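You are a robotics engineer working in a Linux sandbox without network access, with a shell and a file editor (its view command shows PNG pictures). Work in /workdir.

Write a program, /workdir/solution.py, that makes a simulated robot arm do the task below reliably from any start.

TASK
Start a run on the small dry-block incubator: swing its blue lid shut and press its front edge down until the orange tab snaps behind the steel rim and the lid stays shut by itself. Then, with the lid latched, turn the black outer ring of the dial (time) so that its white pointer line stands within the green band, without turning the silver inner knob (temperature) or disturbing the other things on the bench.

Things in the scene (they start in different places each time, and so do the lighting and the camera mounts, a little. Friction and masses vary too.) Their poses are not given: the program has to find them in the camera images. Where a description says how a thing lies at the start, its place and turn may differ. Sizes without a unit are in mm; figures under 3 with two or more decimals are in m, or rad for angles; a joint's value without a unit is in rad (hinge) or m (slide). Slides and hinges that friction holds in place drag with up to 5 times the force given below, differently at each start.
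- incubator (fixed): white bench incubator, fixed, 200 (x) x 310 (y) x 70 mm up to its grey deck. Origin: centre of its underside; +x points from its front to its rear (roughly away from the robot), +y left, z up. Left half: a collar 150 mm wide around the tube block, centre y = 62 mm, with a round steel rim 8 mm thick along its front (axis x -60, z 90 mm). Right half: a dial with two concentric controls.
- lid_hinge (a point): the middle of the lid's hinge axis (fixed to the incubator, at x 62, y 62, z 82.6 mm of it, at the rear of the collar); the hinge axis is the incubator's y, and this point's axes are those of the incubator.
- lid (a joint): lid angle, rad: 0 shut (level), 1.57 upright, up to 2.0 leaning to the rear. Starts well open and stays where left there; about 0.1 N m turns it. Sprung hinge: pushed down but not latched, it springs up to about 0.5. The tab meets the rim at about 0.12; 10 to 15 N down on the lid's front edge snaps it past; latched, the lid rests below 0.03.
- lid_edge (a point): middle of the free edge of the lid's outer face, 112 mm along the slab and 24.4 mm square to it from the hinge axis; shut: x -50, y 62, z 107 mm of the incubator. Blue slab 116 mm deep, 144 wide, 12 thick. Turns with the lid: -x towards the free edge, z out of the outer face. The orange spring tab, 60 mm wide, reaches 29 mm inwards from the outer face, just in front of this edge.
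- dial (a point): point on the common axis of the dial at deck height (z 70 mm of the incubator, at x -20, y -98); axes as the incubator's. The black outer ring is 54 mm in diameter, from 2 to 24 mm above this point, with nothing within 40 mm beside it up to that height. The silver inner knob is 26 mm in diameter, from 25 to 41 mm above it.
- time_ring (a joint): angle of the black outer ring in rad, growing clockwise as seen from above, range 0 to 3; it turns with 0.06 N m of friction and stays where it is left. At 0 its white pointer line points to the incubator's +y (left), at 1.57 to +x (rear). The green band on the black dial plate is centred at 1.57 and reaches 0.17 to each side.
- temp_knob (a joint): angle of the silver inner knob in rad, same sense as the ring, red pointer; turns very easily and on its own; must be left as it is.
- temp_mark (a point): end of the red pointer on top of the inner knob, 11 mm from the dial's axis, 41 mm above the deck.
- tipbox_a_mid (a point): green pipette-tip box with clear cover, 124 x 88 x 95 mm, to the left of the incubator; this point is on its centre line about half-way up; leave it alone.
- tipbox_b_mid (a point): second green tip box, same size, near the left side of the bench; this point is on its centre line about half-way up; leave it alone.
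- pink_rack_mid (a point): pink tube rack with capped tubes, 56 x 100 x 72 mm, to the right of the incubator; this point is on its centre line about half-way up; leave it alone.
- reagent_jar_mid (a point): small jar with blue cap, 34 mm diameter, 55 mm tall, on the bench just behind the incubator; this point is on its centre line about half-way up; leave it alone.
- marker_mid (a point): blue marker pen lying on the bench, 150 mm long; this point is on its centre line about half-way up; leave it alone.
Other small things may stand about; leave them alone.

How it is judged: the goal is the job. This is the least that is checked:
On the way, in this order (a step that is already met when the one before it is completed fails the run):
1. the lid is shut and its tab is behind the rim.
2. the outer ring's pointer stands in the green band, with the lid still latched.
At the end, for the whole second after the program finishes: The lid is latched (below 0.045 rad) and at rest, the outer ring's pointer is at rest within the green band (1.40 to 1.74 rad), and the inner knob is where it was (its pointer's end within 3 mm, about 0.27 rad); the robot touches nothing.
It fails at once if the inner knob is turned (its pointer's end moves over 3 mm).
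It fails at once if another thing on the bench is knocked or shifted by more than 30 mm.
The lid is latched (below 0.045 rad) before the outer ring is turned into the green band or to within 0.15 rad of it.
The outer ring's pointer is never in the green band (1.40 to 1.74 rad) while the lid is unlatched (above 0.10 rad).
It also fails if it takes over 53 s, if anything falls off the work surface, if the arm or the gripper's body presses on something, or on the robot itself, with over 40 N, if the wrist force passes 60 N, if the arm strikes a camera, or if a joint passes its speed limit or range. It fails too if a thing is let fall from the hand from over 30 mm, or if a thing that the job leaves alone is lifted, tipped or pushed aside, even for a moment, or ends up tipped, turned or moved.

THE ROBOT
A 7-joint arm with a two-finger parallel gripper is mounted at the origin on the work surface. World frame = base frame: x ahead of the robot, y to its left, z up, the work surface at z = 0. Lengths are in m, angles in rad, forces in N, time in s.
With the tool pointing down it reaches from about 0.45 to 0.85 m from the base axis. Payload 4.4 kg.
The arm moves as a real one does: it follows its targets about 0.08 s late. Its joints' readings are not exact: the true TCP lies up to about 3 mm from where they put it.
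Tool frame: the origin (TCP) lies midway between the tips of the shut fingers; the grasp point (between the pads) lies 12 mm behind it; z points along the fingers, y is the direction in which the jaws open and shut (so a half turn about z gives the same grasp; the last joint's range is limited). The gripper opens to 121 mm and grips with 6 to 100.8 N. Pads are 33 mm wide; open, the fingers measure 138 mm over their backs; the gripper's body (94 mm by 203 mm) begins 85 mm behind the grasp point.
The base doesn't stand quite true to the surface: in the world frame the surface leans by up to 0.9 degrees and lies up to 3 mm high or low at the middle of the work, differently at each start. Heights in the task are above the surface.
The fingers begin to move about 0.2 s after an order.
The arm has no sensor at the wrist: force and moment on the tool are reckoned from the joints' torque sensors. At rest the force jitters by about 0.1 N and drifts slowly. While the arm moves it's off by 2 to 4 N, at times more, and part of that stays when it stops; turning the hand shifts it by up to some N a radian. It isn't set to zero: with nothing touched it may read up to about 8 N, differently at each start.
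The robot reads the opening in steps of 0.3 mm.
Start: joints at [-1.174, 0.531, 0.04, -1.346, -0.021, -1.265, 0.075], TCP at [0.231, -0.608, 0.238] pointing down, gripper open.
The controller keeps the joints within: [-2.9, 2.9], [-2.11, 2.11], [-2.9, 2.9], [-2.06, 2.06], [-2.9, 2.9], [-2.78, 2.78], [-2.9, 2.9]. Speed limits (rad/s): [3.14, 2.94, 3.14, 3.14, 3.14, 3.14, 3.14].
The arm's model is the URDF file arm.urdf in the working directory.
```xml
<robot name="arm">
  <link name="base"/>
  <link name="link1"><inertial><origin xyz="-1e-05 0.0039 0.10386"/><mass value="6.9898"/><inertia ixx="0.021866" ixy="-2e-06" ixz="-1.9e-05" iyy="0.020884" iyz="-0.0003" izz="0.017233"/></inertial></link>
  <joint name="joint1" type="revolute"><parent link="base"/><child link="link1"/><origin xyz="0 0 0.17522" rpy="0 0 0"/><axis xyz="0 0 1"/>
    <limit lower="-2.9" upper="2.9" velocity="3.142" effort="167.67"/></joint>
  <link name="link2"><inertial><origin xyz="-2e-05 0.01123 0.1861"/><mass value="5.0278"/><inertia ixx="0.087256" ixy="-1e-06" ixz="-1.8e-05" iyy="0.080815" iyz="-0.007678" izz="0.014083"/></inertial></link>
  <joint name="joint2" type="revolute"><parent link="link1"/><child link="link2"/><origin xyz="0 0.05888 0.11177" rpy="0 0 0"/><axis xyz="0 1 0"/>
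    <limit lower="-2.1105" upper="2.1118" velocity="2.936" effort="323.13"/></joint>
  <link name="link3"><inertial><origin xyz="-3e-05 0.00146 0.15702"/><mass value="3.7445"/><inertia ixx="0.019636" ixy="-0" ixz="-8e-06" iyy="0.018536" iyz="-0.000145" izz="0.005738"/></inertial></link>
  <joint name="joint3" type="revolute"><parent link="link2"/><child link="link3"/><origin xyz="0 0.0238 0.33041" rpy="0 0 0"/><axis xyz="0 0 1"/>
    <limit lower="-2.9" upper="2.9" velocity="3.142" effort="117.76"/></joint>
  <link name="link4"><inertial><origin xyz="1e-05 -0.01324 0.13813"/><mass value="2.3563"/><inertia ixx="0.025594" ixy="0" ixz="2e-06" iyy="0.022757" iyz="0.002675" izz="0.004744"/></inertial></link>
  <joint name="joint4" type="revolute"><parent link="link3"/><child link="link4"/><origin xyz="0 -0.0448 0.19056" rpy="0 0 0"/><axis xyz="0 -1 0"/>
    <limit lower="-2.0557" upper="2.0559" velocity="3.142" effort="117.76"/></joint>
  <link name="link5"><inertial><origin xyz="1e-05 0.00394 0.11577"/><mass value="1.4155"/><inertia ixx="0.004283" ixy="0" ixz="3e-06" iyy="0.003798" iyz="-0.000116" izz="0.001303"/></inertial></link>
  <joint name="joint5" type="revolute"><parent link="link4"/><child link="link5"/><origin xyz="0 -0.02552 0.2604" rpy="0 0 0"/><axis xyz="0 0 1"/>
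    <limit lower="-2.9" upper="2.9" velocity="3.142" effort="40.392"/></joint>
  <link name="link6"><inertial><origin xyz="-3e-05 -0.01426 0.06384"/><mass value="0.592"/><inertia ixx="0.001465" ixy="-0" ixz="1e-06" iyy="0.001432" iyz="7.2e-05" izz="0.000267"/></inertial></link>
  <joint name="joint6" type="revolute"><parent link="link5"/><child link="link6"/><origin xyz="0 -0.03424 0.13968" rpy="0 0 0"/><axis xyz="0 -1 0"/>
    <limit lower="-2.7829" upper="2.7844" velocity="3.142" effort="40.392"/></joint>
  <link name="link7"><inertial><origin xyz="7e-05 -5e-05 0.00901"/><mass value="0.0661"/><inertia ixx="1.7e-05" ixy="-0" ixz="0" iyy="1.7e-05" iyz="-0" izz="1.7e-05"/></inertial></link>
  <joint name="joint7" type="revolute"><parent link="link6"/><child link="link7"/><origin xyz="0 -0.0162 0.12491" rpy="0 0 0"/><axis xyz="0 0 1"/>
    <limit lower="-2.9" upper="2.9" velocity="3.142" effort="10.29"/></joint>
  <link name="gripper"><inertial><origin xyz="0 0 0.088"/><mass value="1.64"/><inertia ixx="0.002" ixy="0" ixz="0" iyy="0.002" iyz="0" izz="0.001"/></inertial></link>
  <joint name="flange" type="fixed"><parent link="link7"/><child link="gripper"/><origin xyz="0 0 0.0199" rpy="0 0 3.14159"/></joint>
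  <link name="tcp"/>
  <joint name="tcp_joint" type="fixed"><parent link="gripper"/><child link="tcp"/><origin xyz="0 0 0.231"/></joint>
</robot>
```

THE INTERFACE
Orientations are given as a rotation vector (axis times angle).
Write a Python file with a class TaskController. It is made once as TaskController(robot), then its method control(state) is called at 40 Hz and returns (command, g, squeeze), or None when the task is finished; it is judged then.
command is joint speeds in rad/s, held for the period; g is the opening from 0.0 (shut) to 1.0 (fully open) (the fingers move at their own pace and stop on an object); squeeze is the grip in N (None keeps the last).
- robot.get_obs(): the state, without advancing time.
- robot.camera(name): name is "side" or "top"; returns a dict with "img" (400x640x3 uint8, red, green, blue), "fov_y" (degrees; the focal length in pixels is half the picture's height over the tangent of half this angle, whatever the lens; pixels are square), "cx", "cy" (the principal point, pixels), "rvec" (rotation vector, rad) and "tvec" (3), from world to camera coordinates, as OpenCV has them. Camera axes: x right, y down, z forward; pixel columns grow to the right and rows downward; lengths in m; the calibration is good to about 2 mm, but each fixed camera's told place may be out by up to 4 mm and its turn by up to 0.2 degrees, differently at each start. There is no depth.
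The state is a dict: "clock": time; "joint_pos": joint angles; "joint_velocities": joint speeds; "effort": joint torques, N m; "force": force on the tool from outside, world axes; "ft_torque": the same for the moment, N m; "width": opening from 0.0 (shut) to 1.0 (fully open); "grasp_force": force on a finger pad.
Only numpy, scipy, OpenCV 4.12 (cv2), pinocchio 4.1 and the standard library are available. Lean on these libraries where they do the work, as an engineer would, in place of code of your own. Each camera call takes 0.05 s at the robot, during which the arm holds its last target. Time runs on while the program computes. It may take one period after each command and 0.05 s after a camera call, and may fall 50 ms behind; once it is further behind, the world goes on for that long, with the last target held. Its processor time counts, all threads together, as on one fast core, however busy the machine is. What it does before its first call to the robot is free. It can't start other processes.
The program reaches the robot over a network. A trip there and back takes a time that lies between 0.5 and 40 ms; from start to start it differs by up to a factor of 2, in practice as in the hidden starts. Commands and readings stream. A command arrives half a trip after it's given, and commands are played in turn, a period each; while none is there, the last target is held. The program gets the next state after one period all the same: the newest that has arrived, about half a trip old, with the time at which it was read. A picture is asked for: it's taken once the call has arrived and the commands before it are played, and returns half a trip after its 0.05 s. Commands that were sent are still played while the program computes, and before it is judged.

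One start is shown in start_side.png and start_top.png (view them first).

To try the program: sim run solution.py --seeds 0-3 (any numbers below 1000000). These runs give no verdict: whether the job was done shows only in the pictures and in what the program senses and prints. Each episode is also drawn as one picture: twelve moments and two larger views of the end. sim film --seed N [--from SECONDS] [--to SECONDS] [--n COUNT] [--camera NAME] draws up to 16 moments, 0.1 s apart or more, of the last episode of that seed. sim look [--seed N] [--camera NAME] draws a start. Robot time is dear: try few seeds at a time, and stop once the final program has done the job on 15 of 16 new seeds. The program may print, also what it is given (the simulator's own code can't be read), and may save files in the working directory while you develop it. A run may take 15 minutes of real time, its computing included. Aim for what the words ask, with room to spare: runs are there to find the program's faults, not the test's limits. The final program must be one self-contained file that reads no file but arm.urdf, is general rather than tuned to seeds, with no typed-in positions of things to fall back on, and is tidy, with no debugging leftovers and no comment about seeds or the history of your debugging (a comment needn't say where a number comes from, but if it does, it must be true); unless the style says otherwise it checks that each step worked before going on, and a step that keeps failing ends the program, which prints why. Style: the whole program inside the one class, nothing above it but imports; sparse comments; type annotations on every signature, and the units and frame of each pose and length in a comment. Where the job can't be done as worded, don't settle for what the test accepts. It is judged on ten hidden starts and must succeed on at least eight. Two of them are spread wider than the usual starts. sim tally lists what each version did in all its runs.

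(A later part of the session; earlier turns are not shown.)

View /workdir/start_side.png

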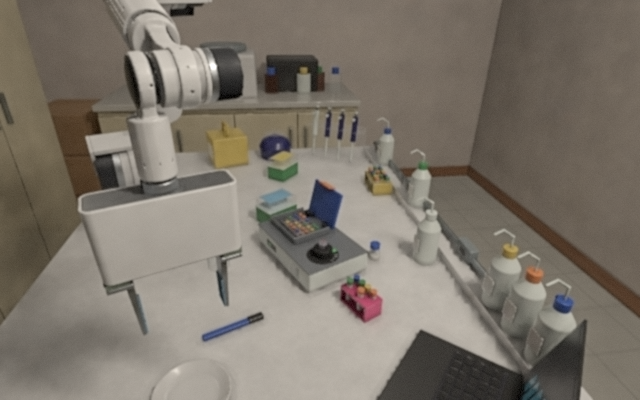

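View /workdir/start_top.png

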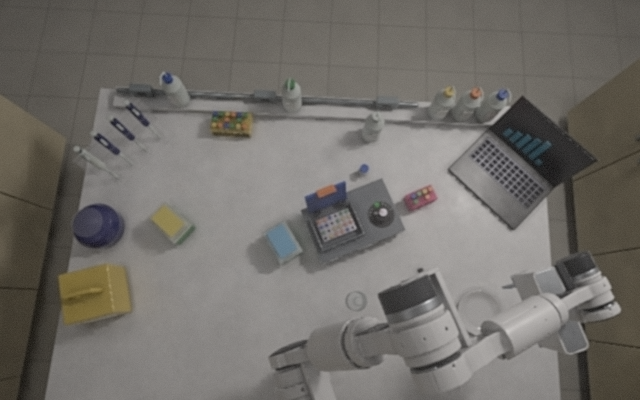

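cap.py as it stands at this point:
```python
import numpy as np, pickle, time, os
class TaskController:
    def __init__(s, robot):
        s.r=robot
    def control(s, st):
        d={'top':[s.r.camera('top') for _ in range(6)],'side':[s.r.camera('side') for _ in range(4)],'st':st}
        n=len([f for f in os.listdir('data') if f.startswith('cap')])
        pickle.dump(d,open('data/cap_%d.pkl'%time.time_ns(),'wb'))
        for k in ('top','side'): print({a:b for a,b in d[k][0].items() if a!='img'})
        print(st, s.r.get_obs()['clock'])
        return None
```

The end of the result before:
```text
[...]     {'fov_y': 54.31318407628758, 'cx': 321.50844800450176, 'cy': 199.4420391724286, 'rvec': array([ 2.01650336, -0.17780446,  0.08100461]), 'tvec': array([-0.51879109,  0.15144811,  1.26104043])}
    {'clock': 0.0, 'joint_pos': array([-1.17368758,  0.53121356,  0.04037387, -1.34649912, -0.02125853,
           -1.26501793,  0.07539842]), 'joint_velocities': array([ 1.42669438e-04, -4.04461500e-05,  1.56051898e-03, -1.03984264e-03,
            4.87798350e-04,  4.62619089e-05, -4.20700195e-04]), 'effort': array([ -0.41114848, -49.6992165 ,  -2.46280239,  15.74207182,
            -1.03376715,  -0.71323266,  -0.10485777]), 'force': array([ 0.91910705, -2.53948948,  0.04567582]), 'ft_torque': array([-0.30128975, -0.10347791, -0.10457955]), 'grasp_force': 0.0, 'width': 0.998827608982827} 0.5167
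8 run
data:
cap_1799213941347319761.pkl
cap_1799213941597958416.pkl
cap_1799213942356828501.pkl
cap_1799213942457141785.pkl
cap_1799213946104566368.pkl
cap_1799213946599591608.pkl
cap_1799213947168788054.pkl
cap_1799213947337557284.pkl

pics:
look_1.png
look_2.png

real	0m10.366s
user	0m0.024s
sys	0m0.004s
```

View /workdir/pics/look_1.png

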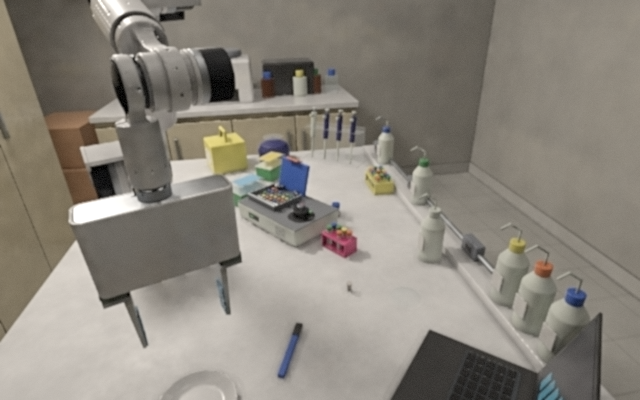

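```bash
cd /workdir; cat > ld.py <<'E'
import pickle,glob,numpy as np,cv2
def load(pat='data/cap_*.pkl'):
    return [pickle.load(open(f,'rb')) for f in sorted(glob.glob(pat))]
def mean(fr): return np.mean([f['img'] for f in fr],0)
E
python3 -c "
from ld import *
D=load()
for d in D:
  for k in ('top','side'):
    c=d[k][0];R=cv2.Rodrigues(c['rvec'])[0];print(k,c['tvec'][0].round(4),-R.T@c['tvec'],np.std([f['img'] for f in d[k]],0,ddof=1).mean())
im=[mean(d['top']).astype('uint8')[:,:,::-1] for d in D]
cv2.imwrite('/tmp/z.png',np.vstack([np.hstack(im[i:i+2]) for i in range(0,8,2)]))
im=[mean(d['side']).astype('uint8')[:,:,::-1] for d in D]
cv2.imwrite('/tmp/z2.png',np.vstack([np.hstack(im[i:i+2]) for i in range(0,8,2)]))
"
```

View /tmp/z.png

View /tmp/z2.png

```text
top 0.0107 [ 0.21310692 -0.01621494  1.54538694] 1.9217639963541515
side -0.5569 [ 0.36993704 -1.11633355  0.69384835] 1.2981189962045259
top 0.0026 [ 0.2267169  -0.01676526  1.54752734] 1.6349516020566561
side -0.5388 [ 0.3845864  -1.11118524  0.68761412] 1.234610480651622
top -0.0452 [ 0.20745156 -0.02371742  1.54090886] 1.6915120010365905
side -0.5348 [ 0.3462343  -1.10722129  0.66058325] 1.2453419441588924
top -0.0203 [ 0.22293975 -0.04057458  1.52363698] 1.6313349510747879
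side -0.5499 [ 0.37672044 -1.13186974  0.66414515] 1.3323246819947956
top -0.0523 [ 0.22182835 -0.02674459  1.55378443] 1.690902539190906
side -0.5225 [ 0.3979939  -1.13634093  0.70656606] 1.367410108557458
top 0.0169 [ 0.21685299 -0.02532144  1.5342702 ] 1.9114845959213769
side -0.5306 [ 0.36037496 -1.12364794  0.67420832] 1.2345949767222126
top -0.0454 [ 0.26092607 -0.03605193  1.54140429] 1.8054627126654408
side -0.5374 [ 0.38482997 -1.12938469  0.68358662] 1.305667729597846
top -0.0554 [ 0.19408506 -0.04499969  1.52596965] 1.682565548839358
side -0.5188 [ 0.35379717 -1.13998484  0.67643611] 1.2701711912491638
```

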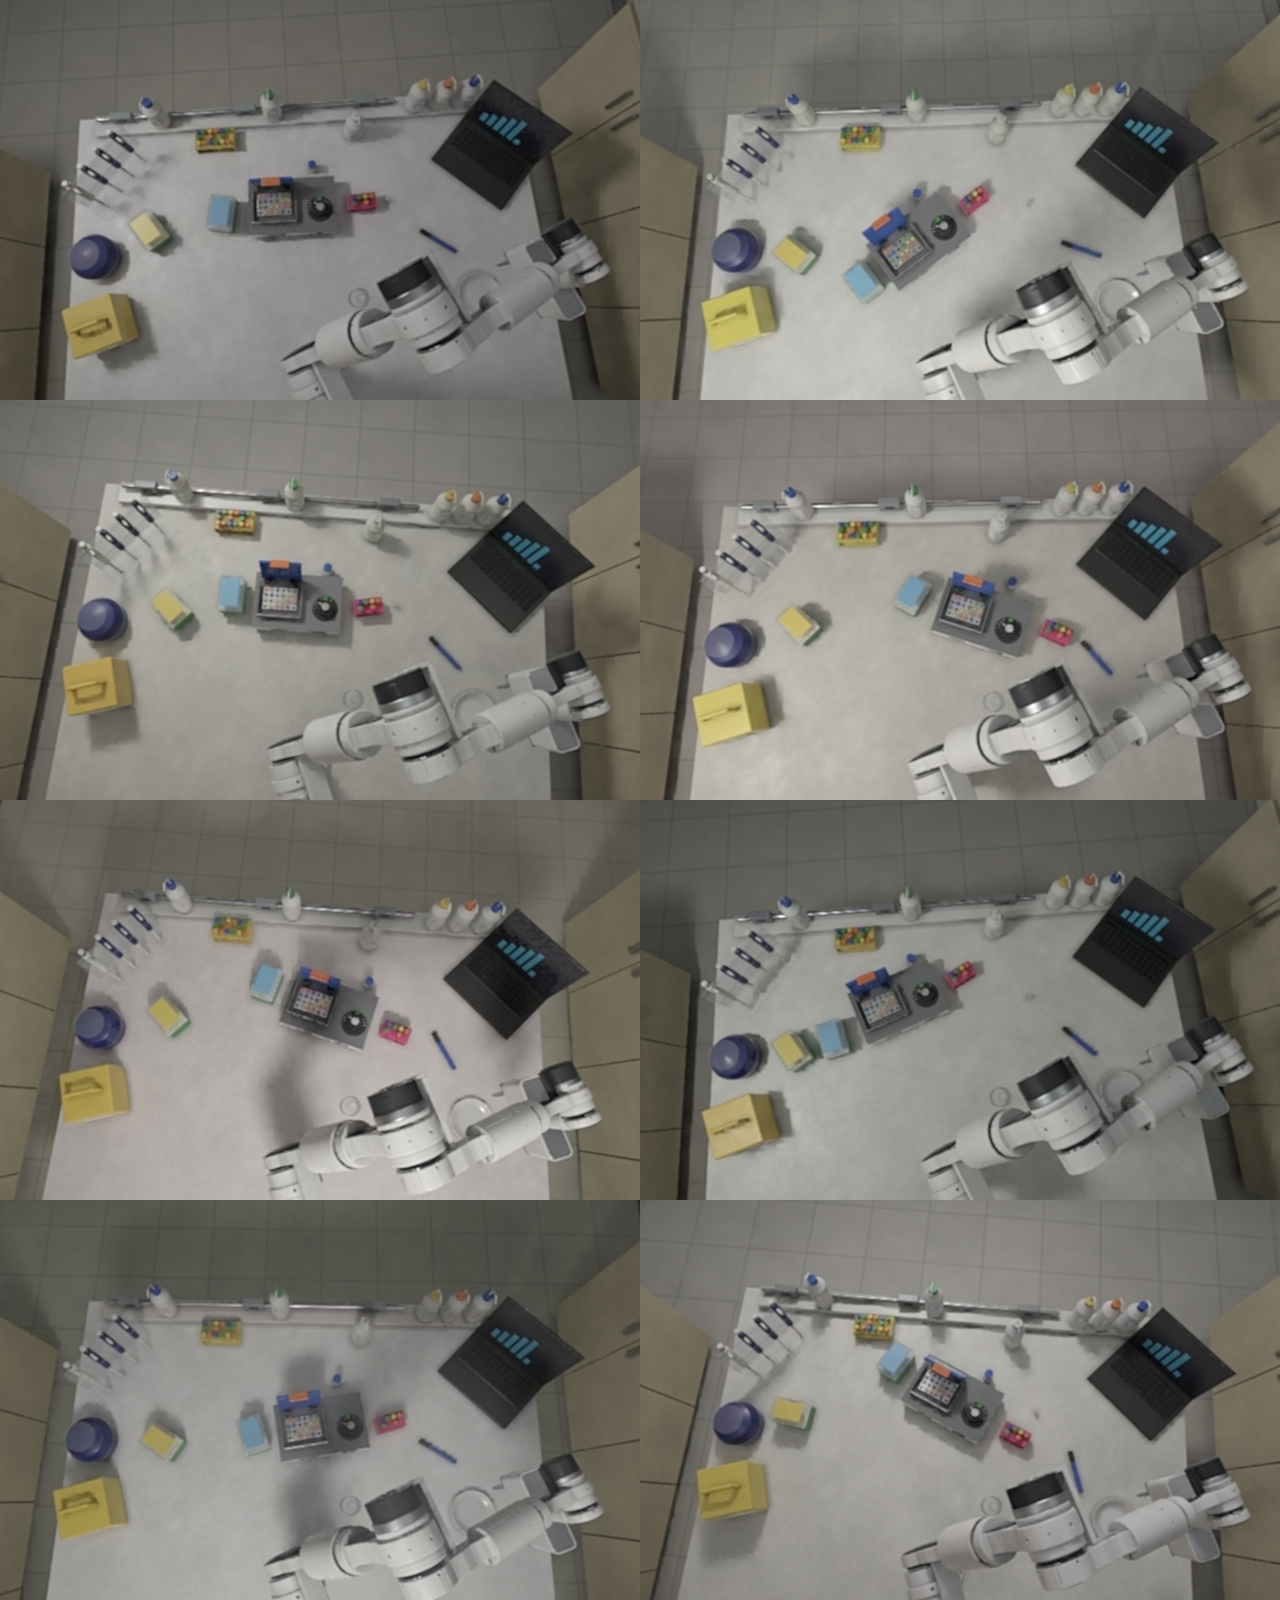

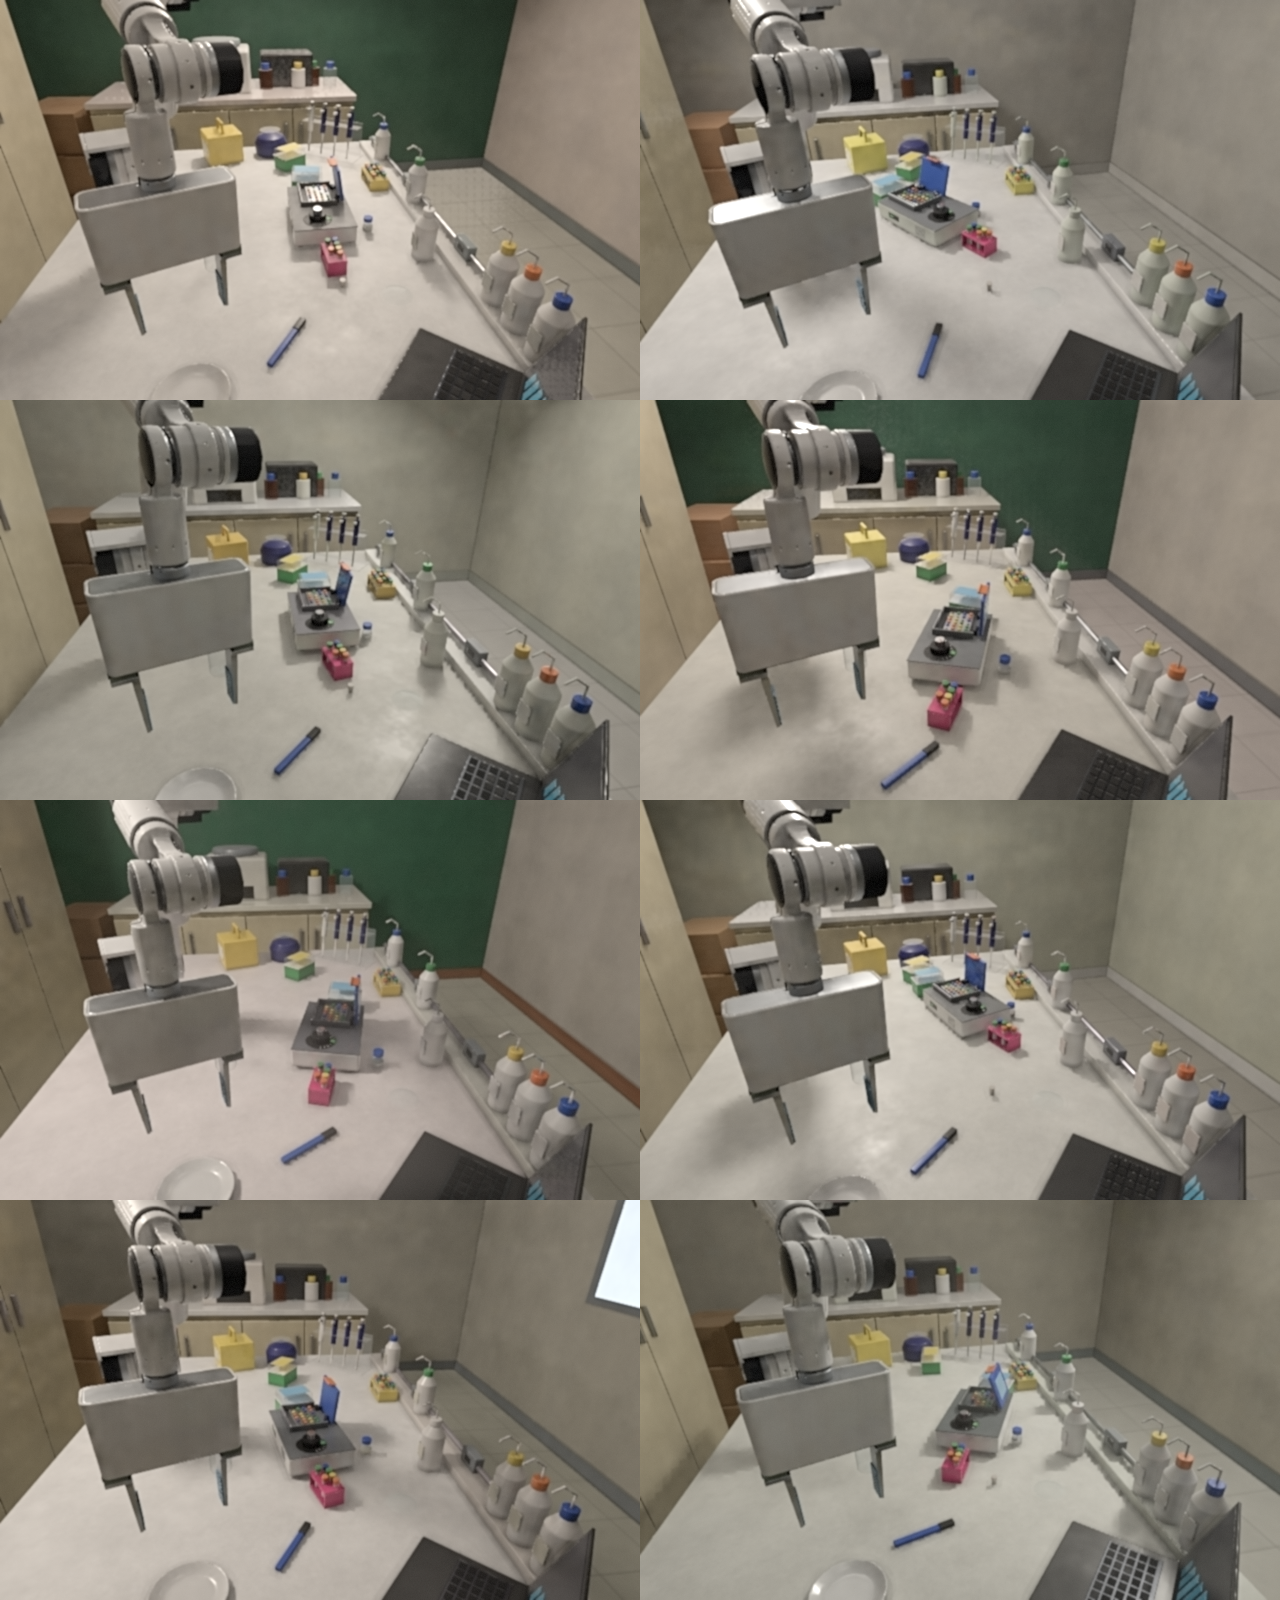

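```bash
cd /workdir; python3 -c "
from ld import *
D=load()
C=[(295,208),(275,242),(298,203),(345,213),(328,208),(262,200),(322,224),(313,198)]
im=[cv2.resize(np.clip(mean(d['top'])*1.4,0,255).astype('uint8')[y-55:y+45,x-65:x+65,::-1],None,fx=5,fy=5,interpolation=cv2.INTER_CUBIC) for d,(x,y) in zip(D,C)]
cv2.imwrite('/tmp/z.png',np.vstack([np.hstack(im[i:i+2]) for i in range(0,8,2)]))
C=[(322,208),(290,208),(325,212),(312,238),(328,228),(328,200),(312,228),(335,215)]
im=[cv2.resize(np.clip(mean(d['side'])*1.2,0,255).astype('uint8')[y-55:y+45,x-65:x+65,::-1],None,fx=5,fy=5,interpolation=cv2.INTER_CUBIC) for d,(x,y) in zip(D,C)]
cv2.imwrite('/tmp/z2.png',np.vstack([np.hstack(im[i:i+2]) for i in range(0,8,2)]))
"
```

View /tmp/z.png

View /tmp/z2.png

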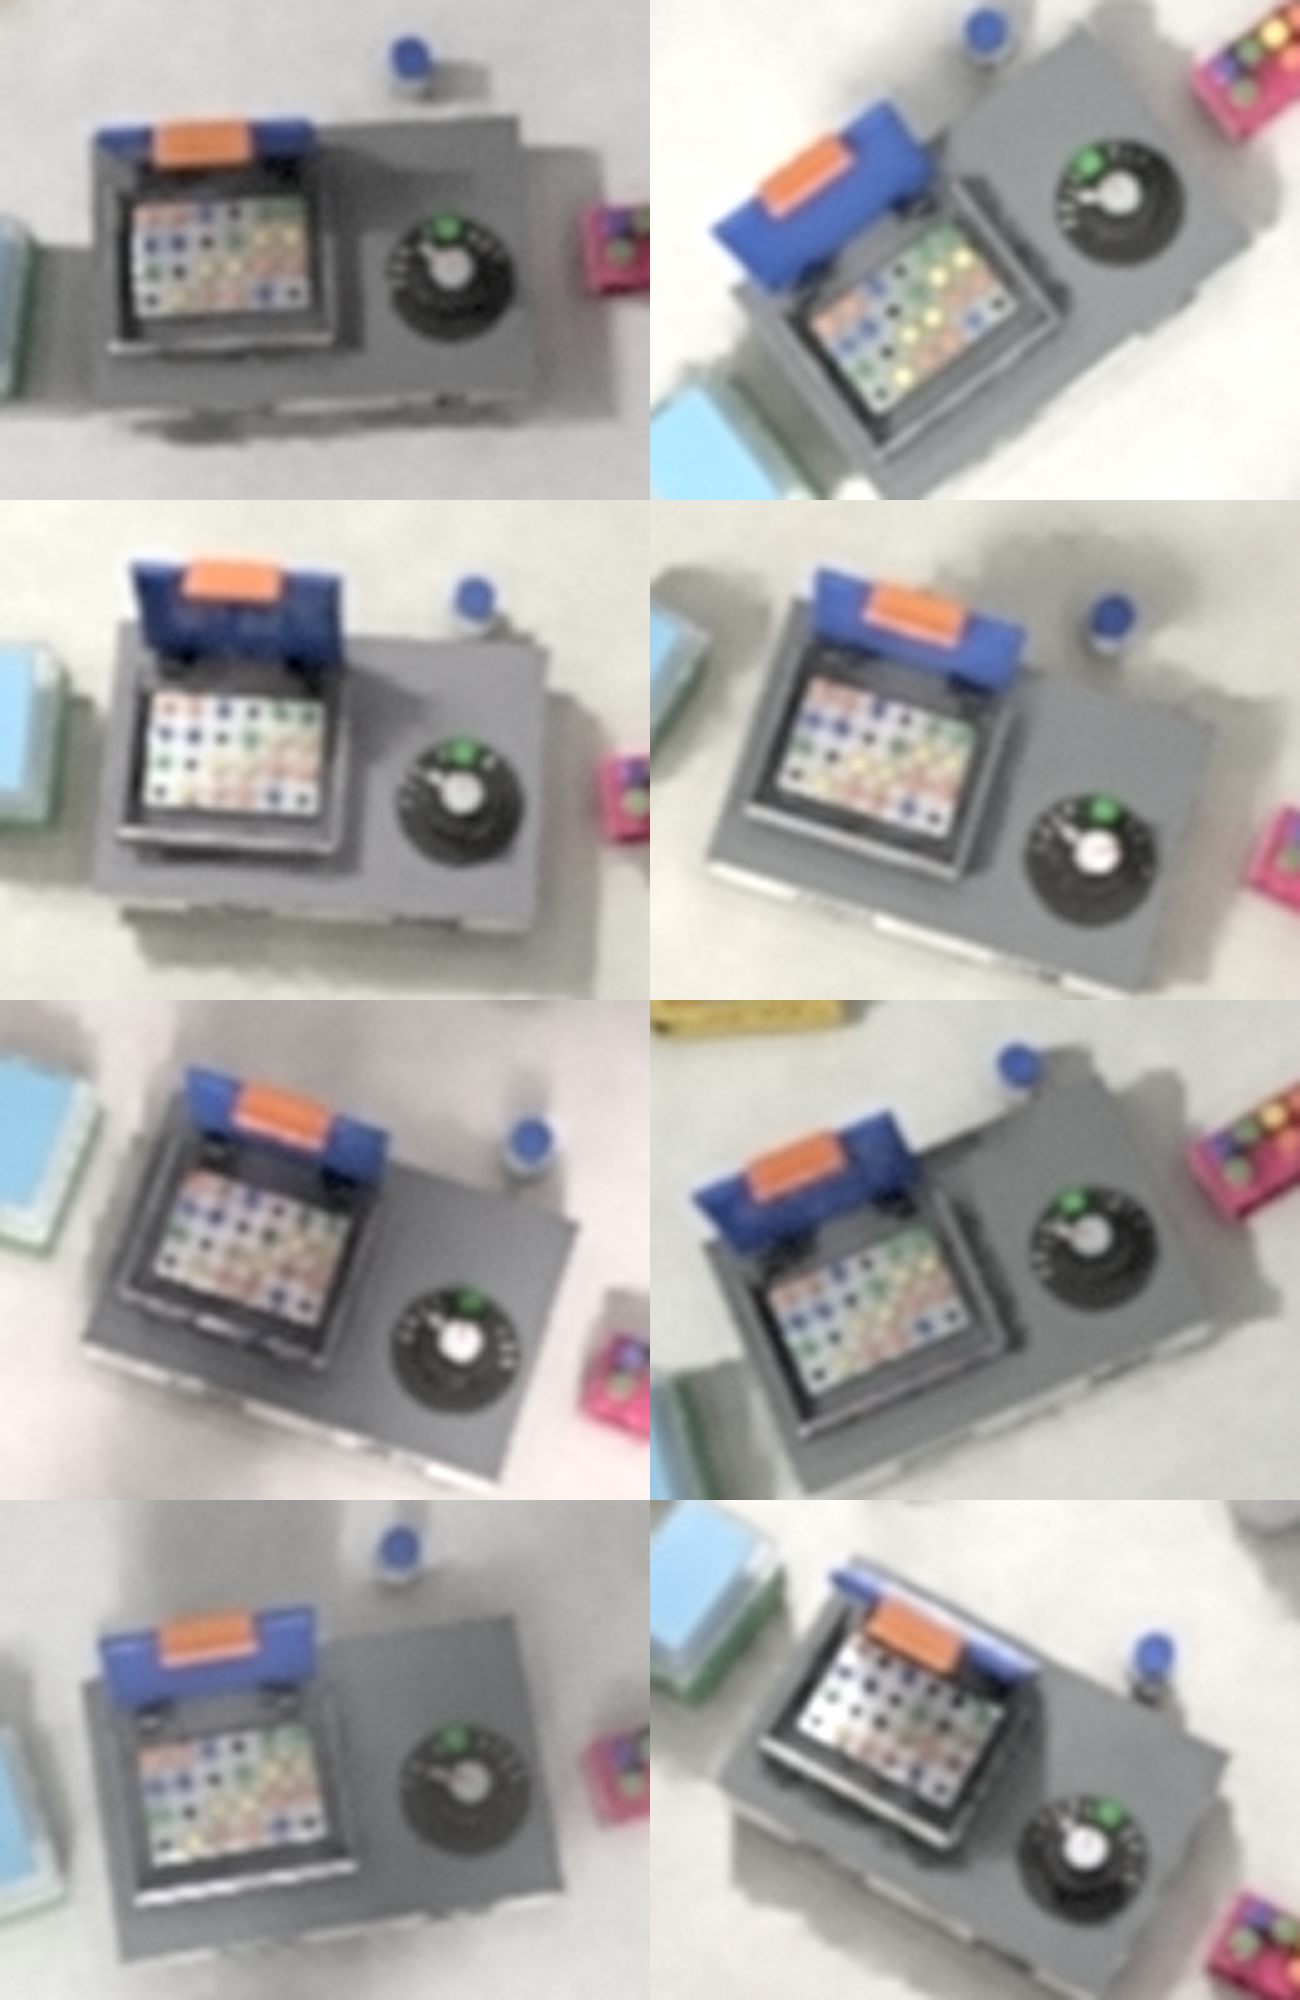

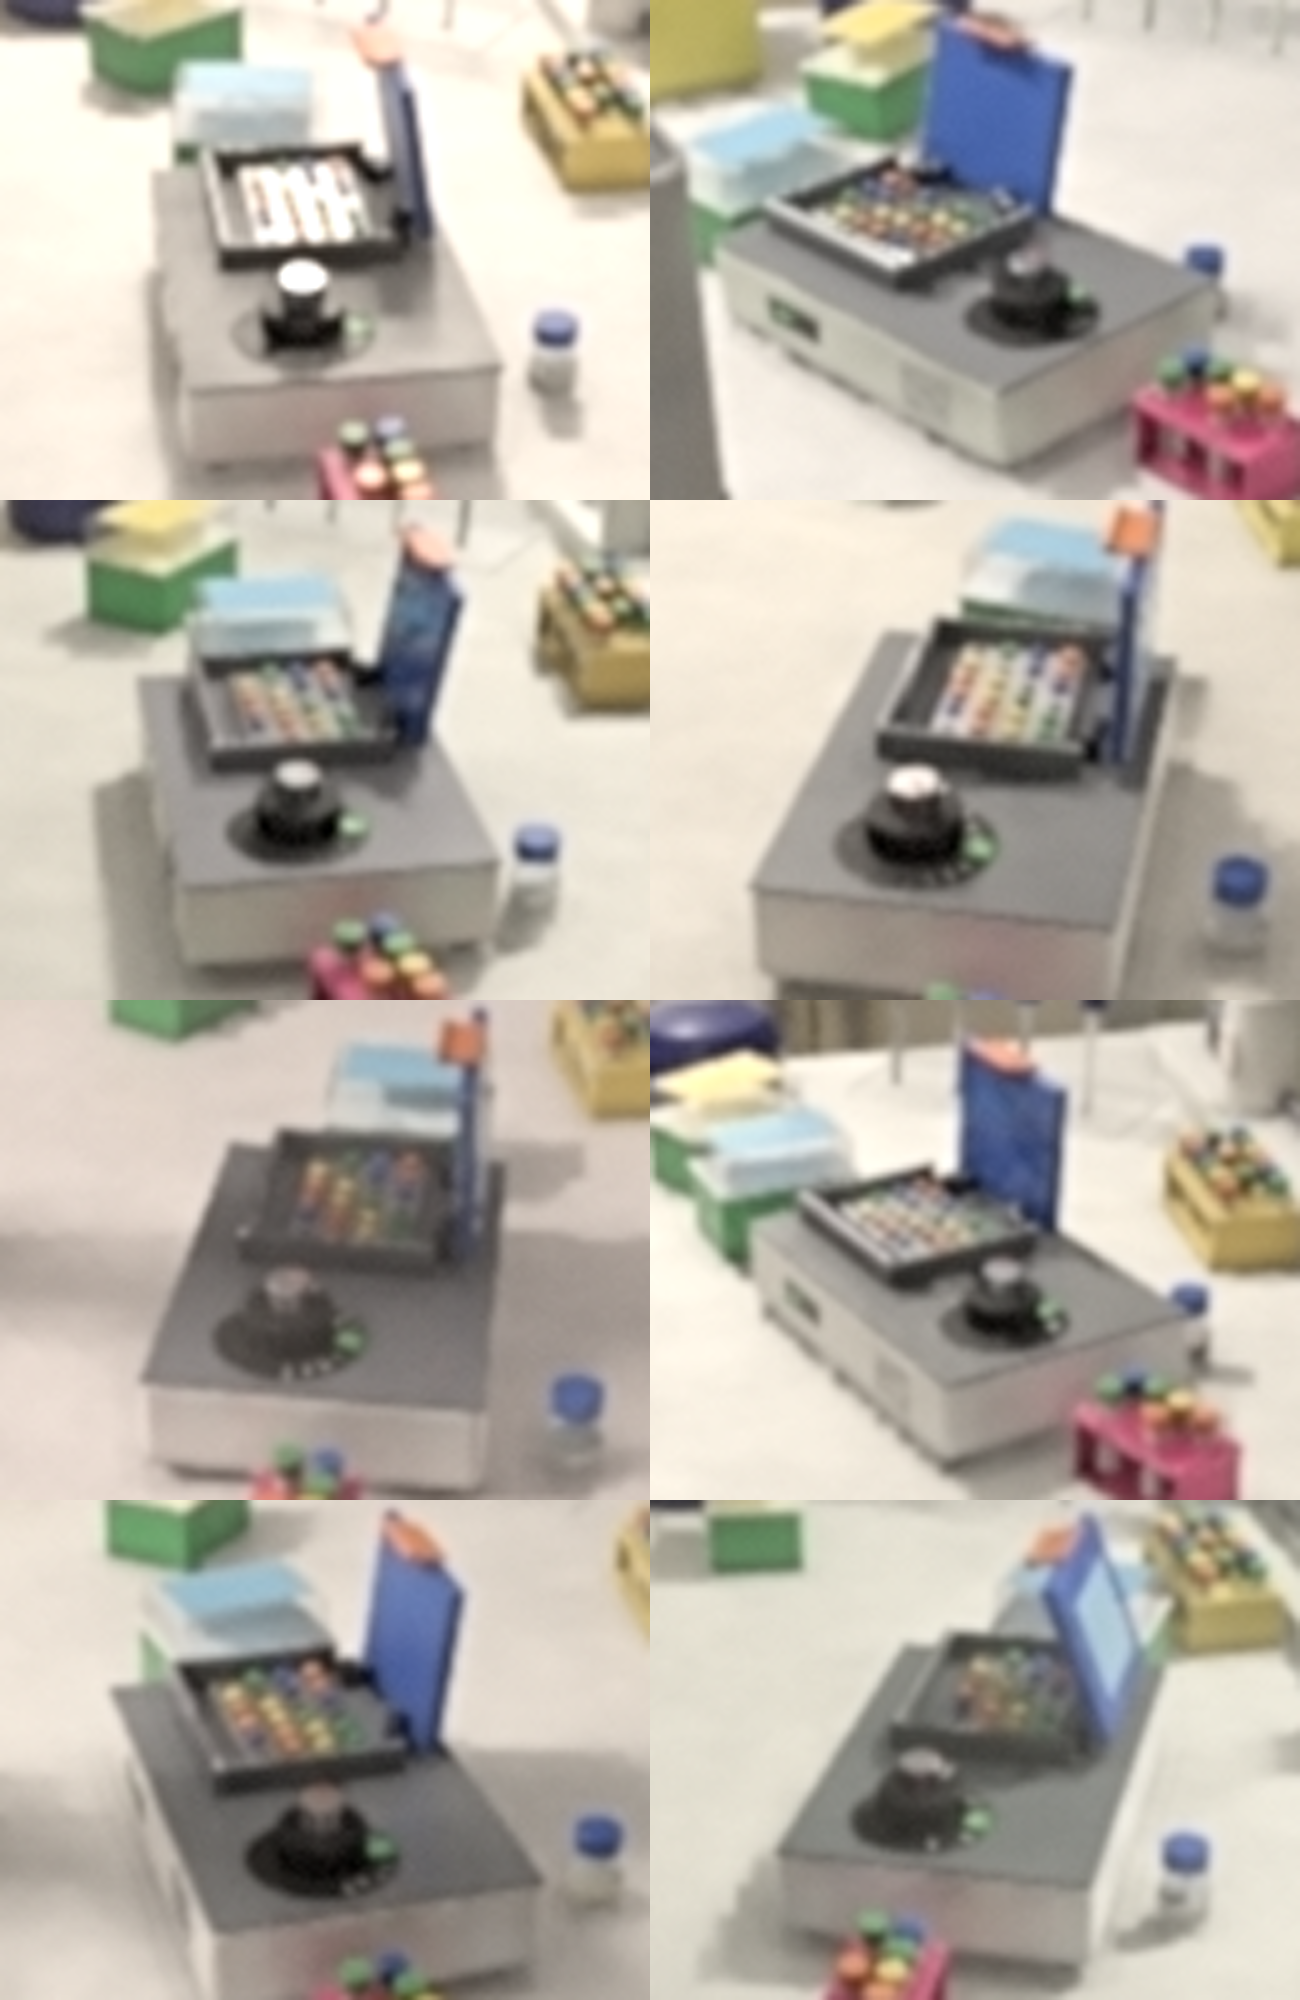

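```bash
cd /workdir; sed -i '/print/d' cap.py; sim run cap.py --seeds 8-31 | grep -c ran; python3 -c "
from ld import *
D=load()[8:]
im=[cv2.resize(mean(d['top']).astype('uint8')[120:290,190:440,::-1],None,fx=1.6,fy=1.6,interpolation=cv2.INTER_CUBIC) for d in D]
cv2.imwrite('/tmp/z.png',np.vstack([np.hstack(im[i:i+4]) for i in range(0,24,4)]))
"
```

View /tmp/z.png

```text
24
```

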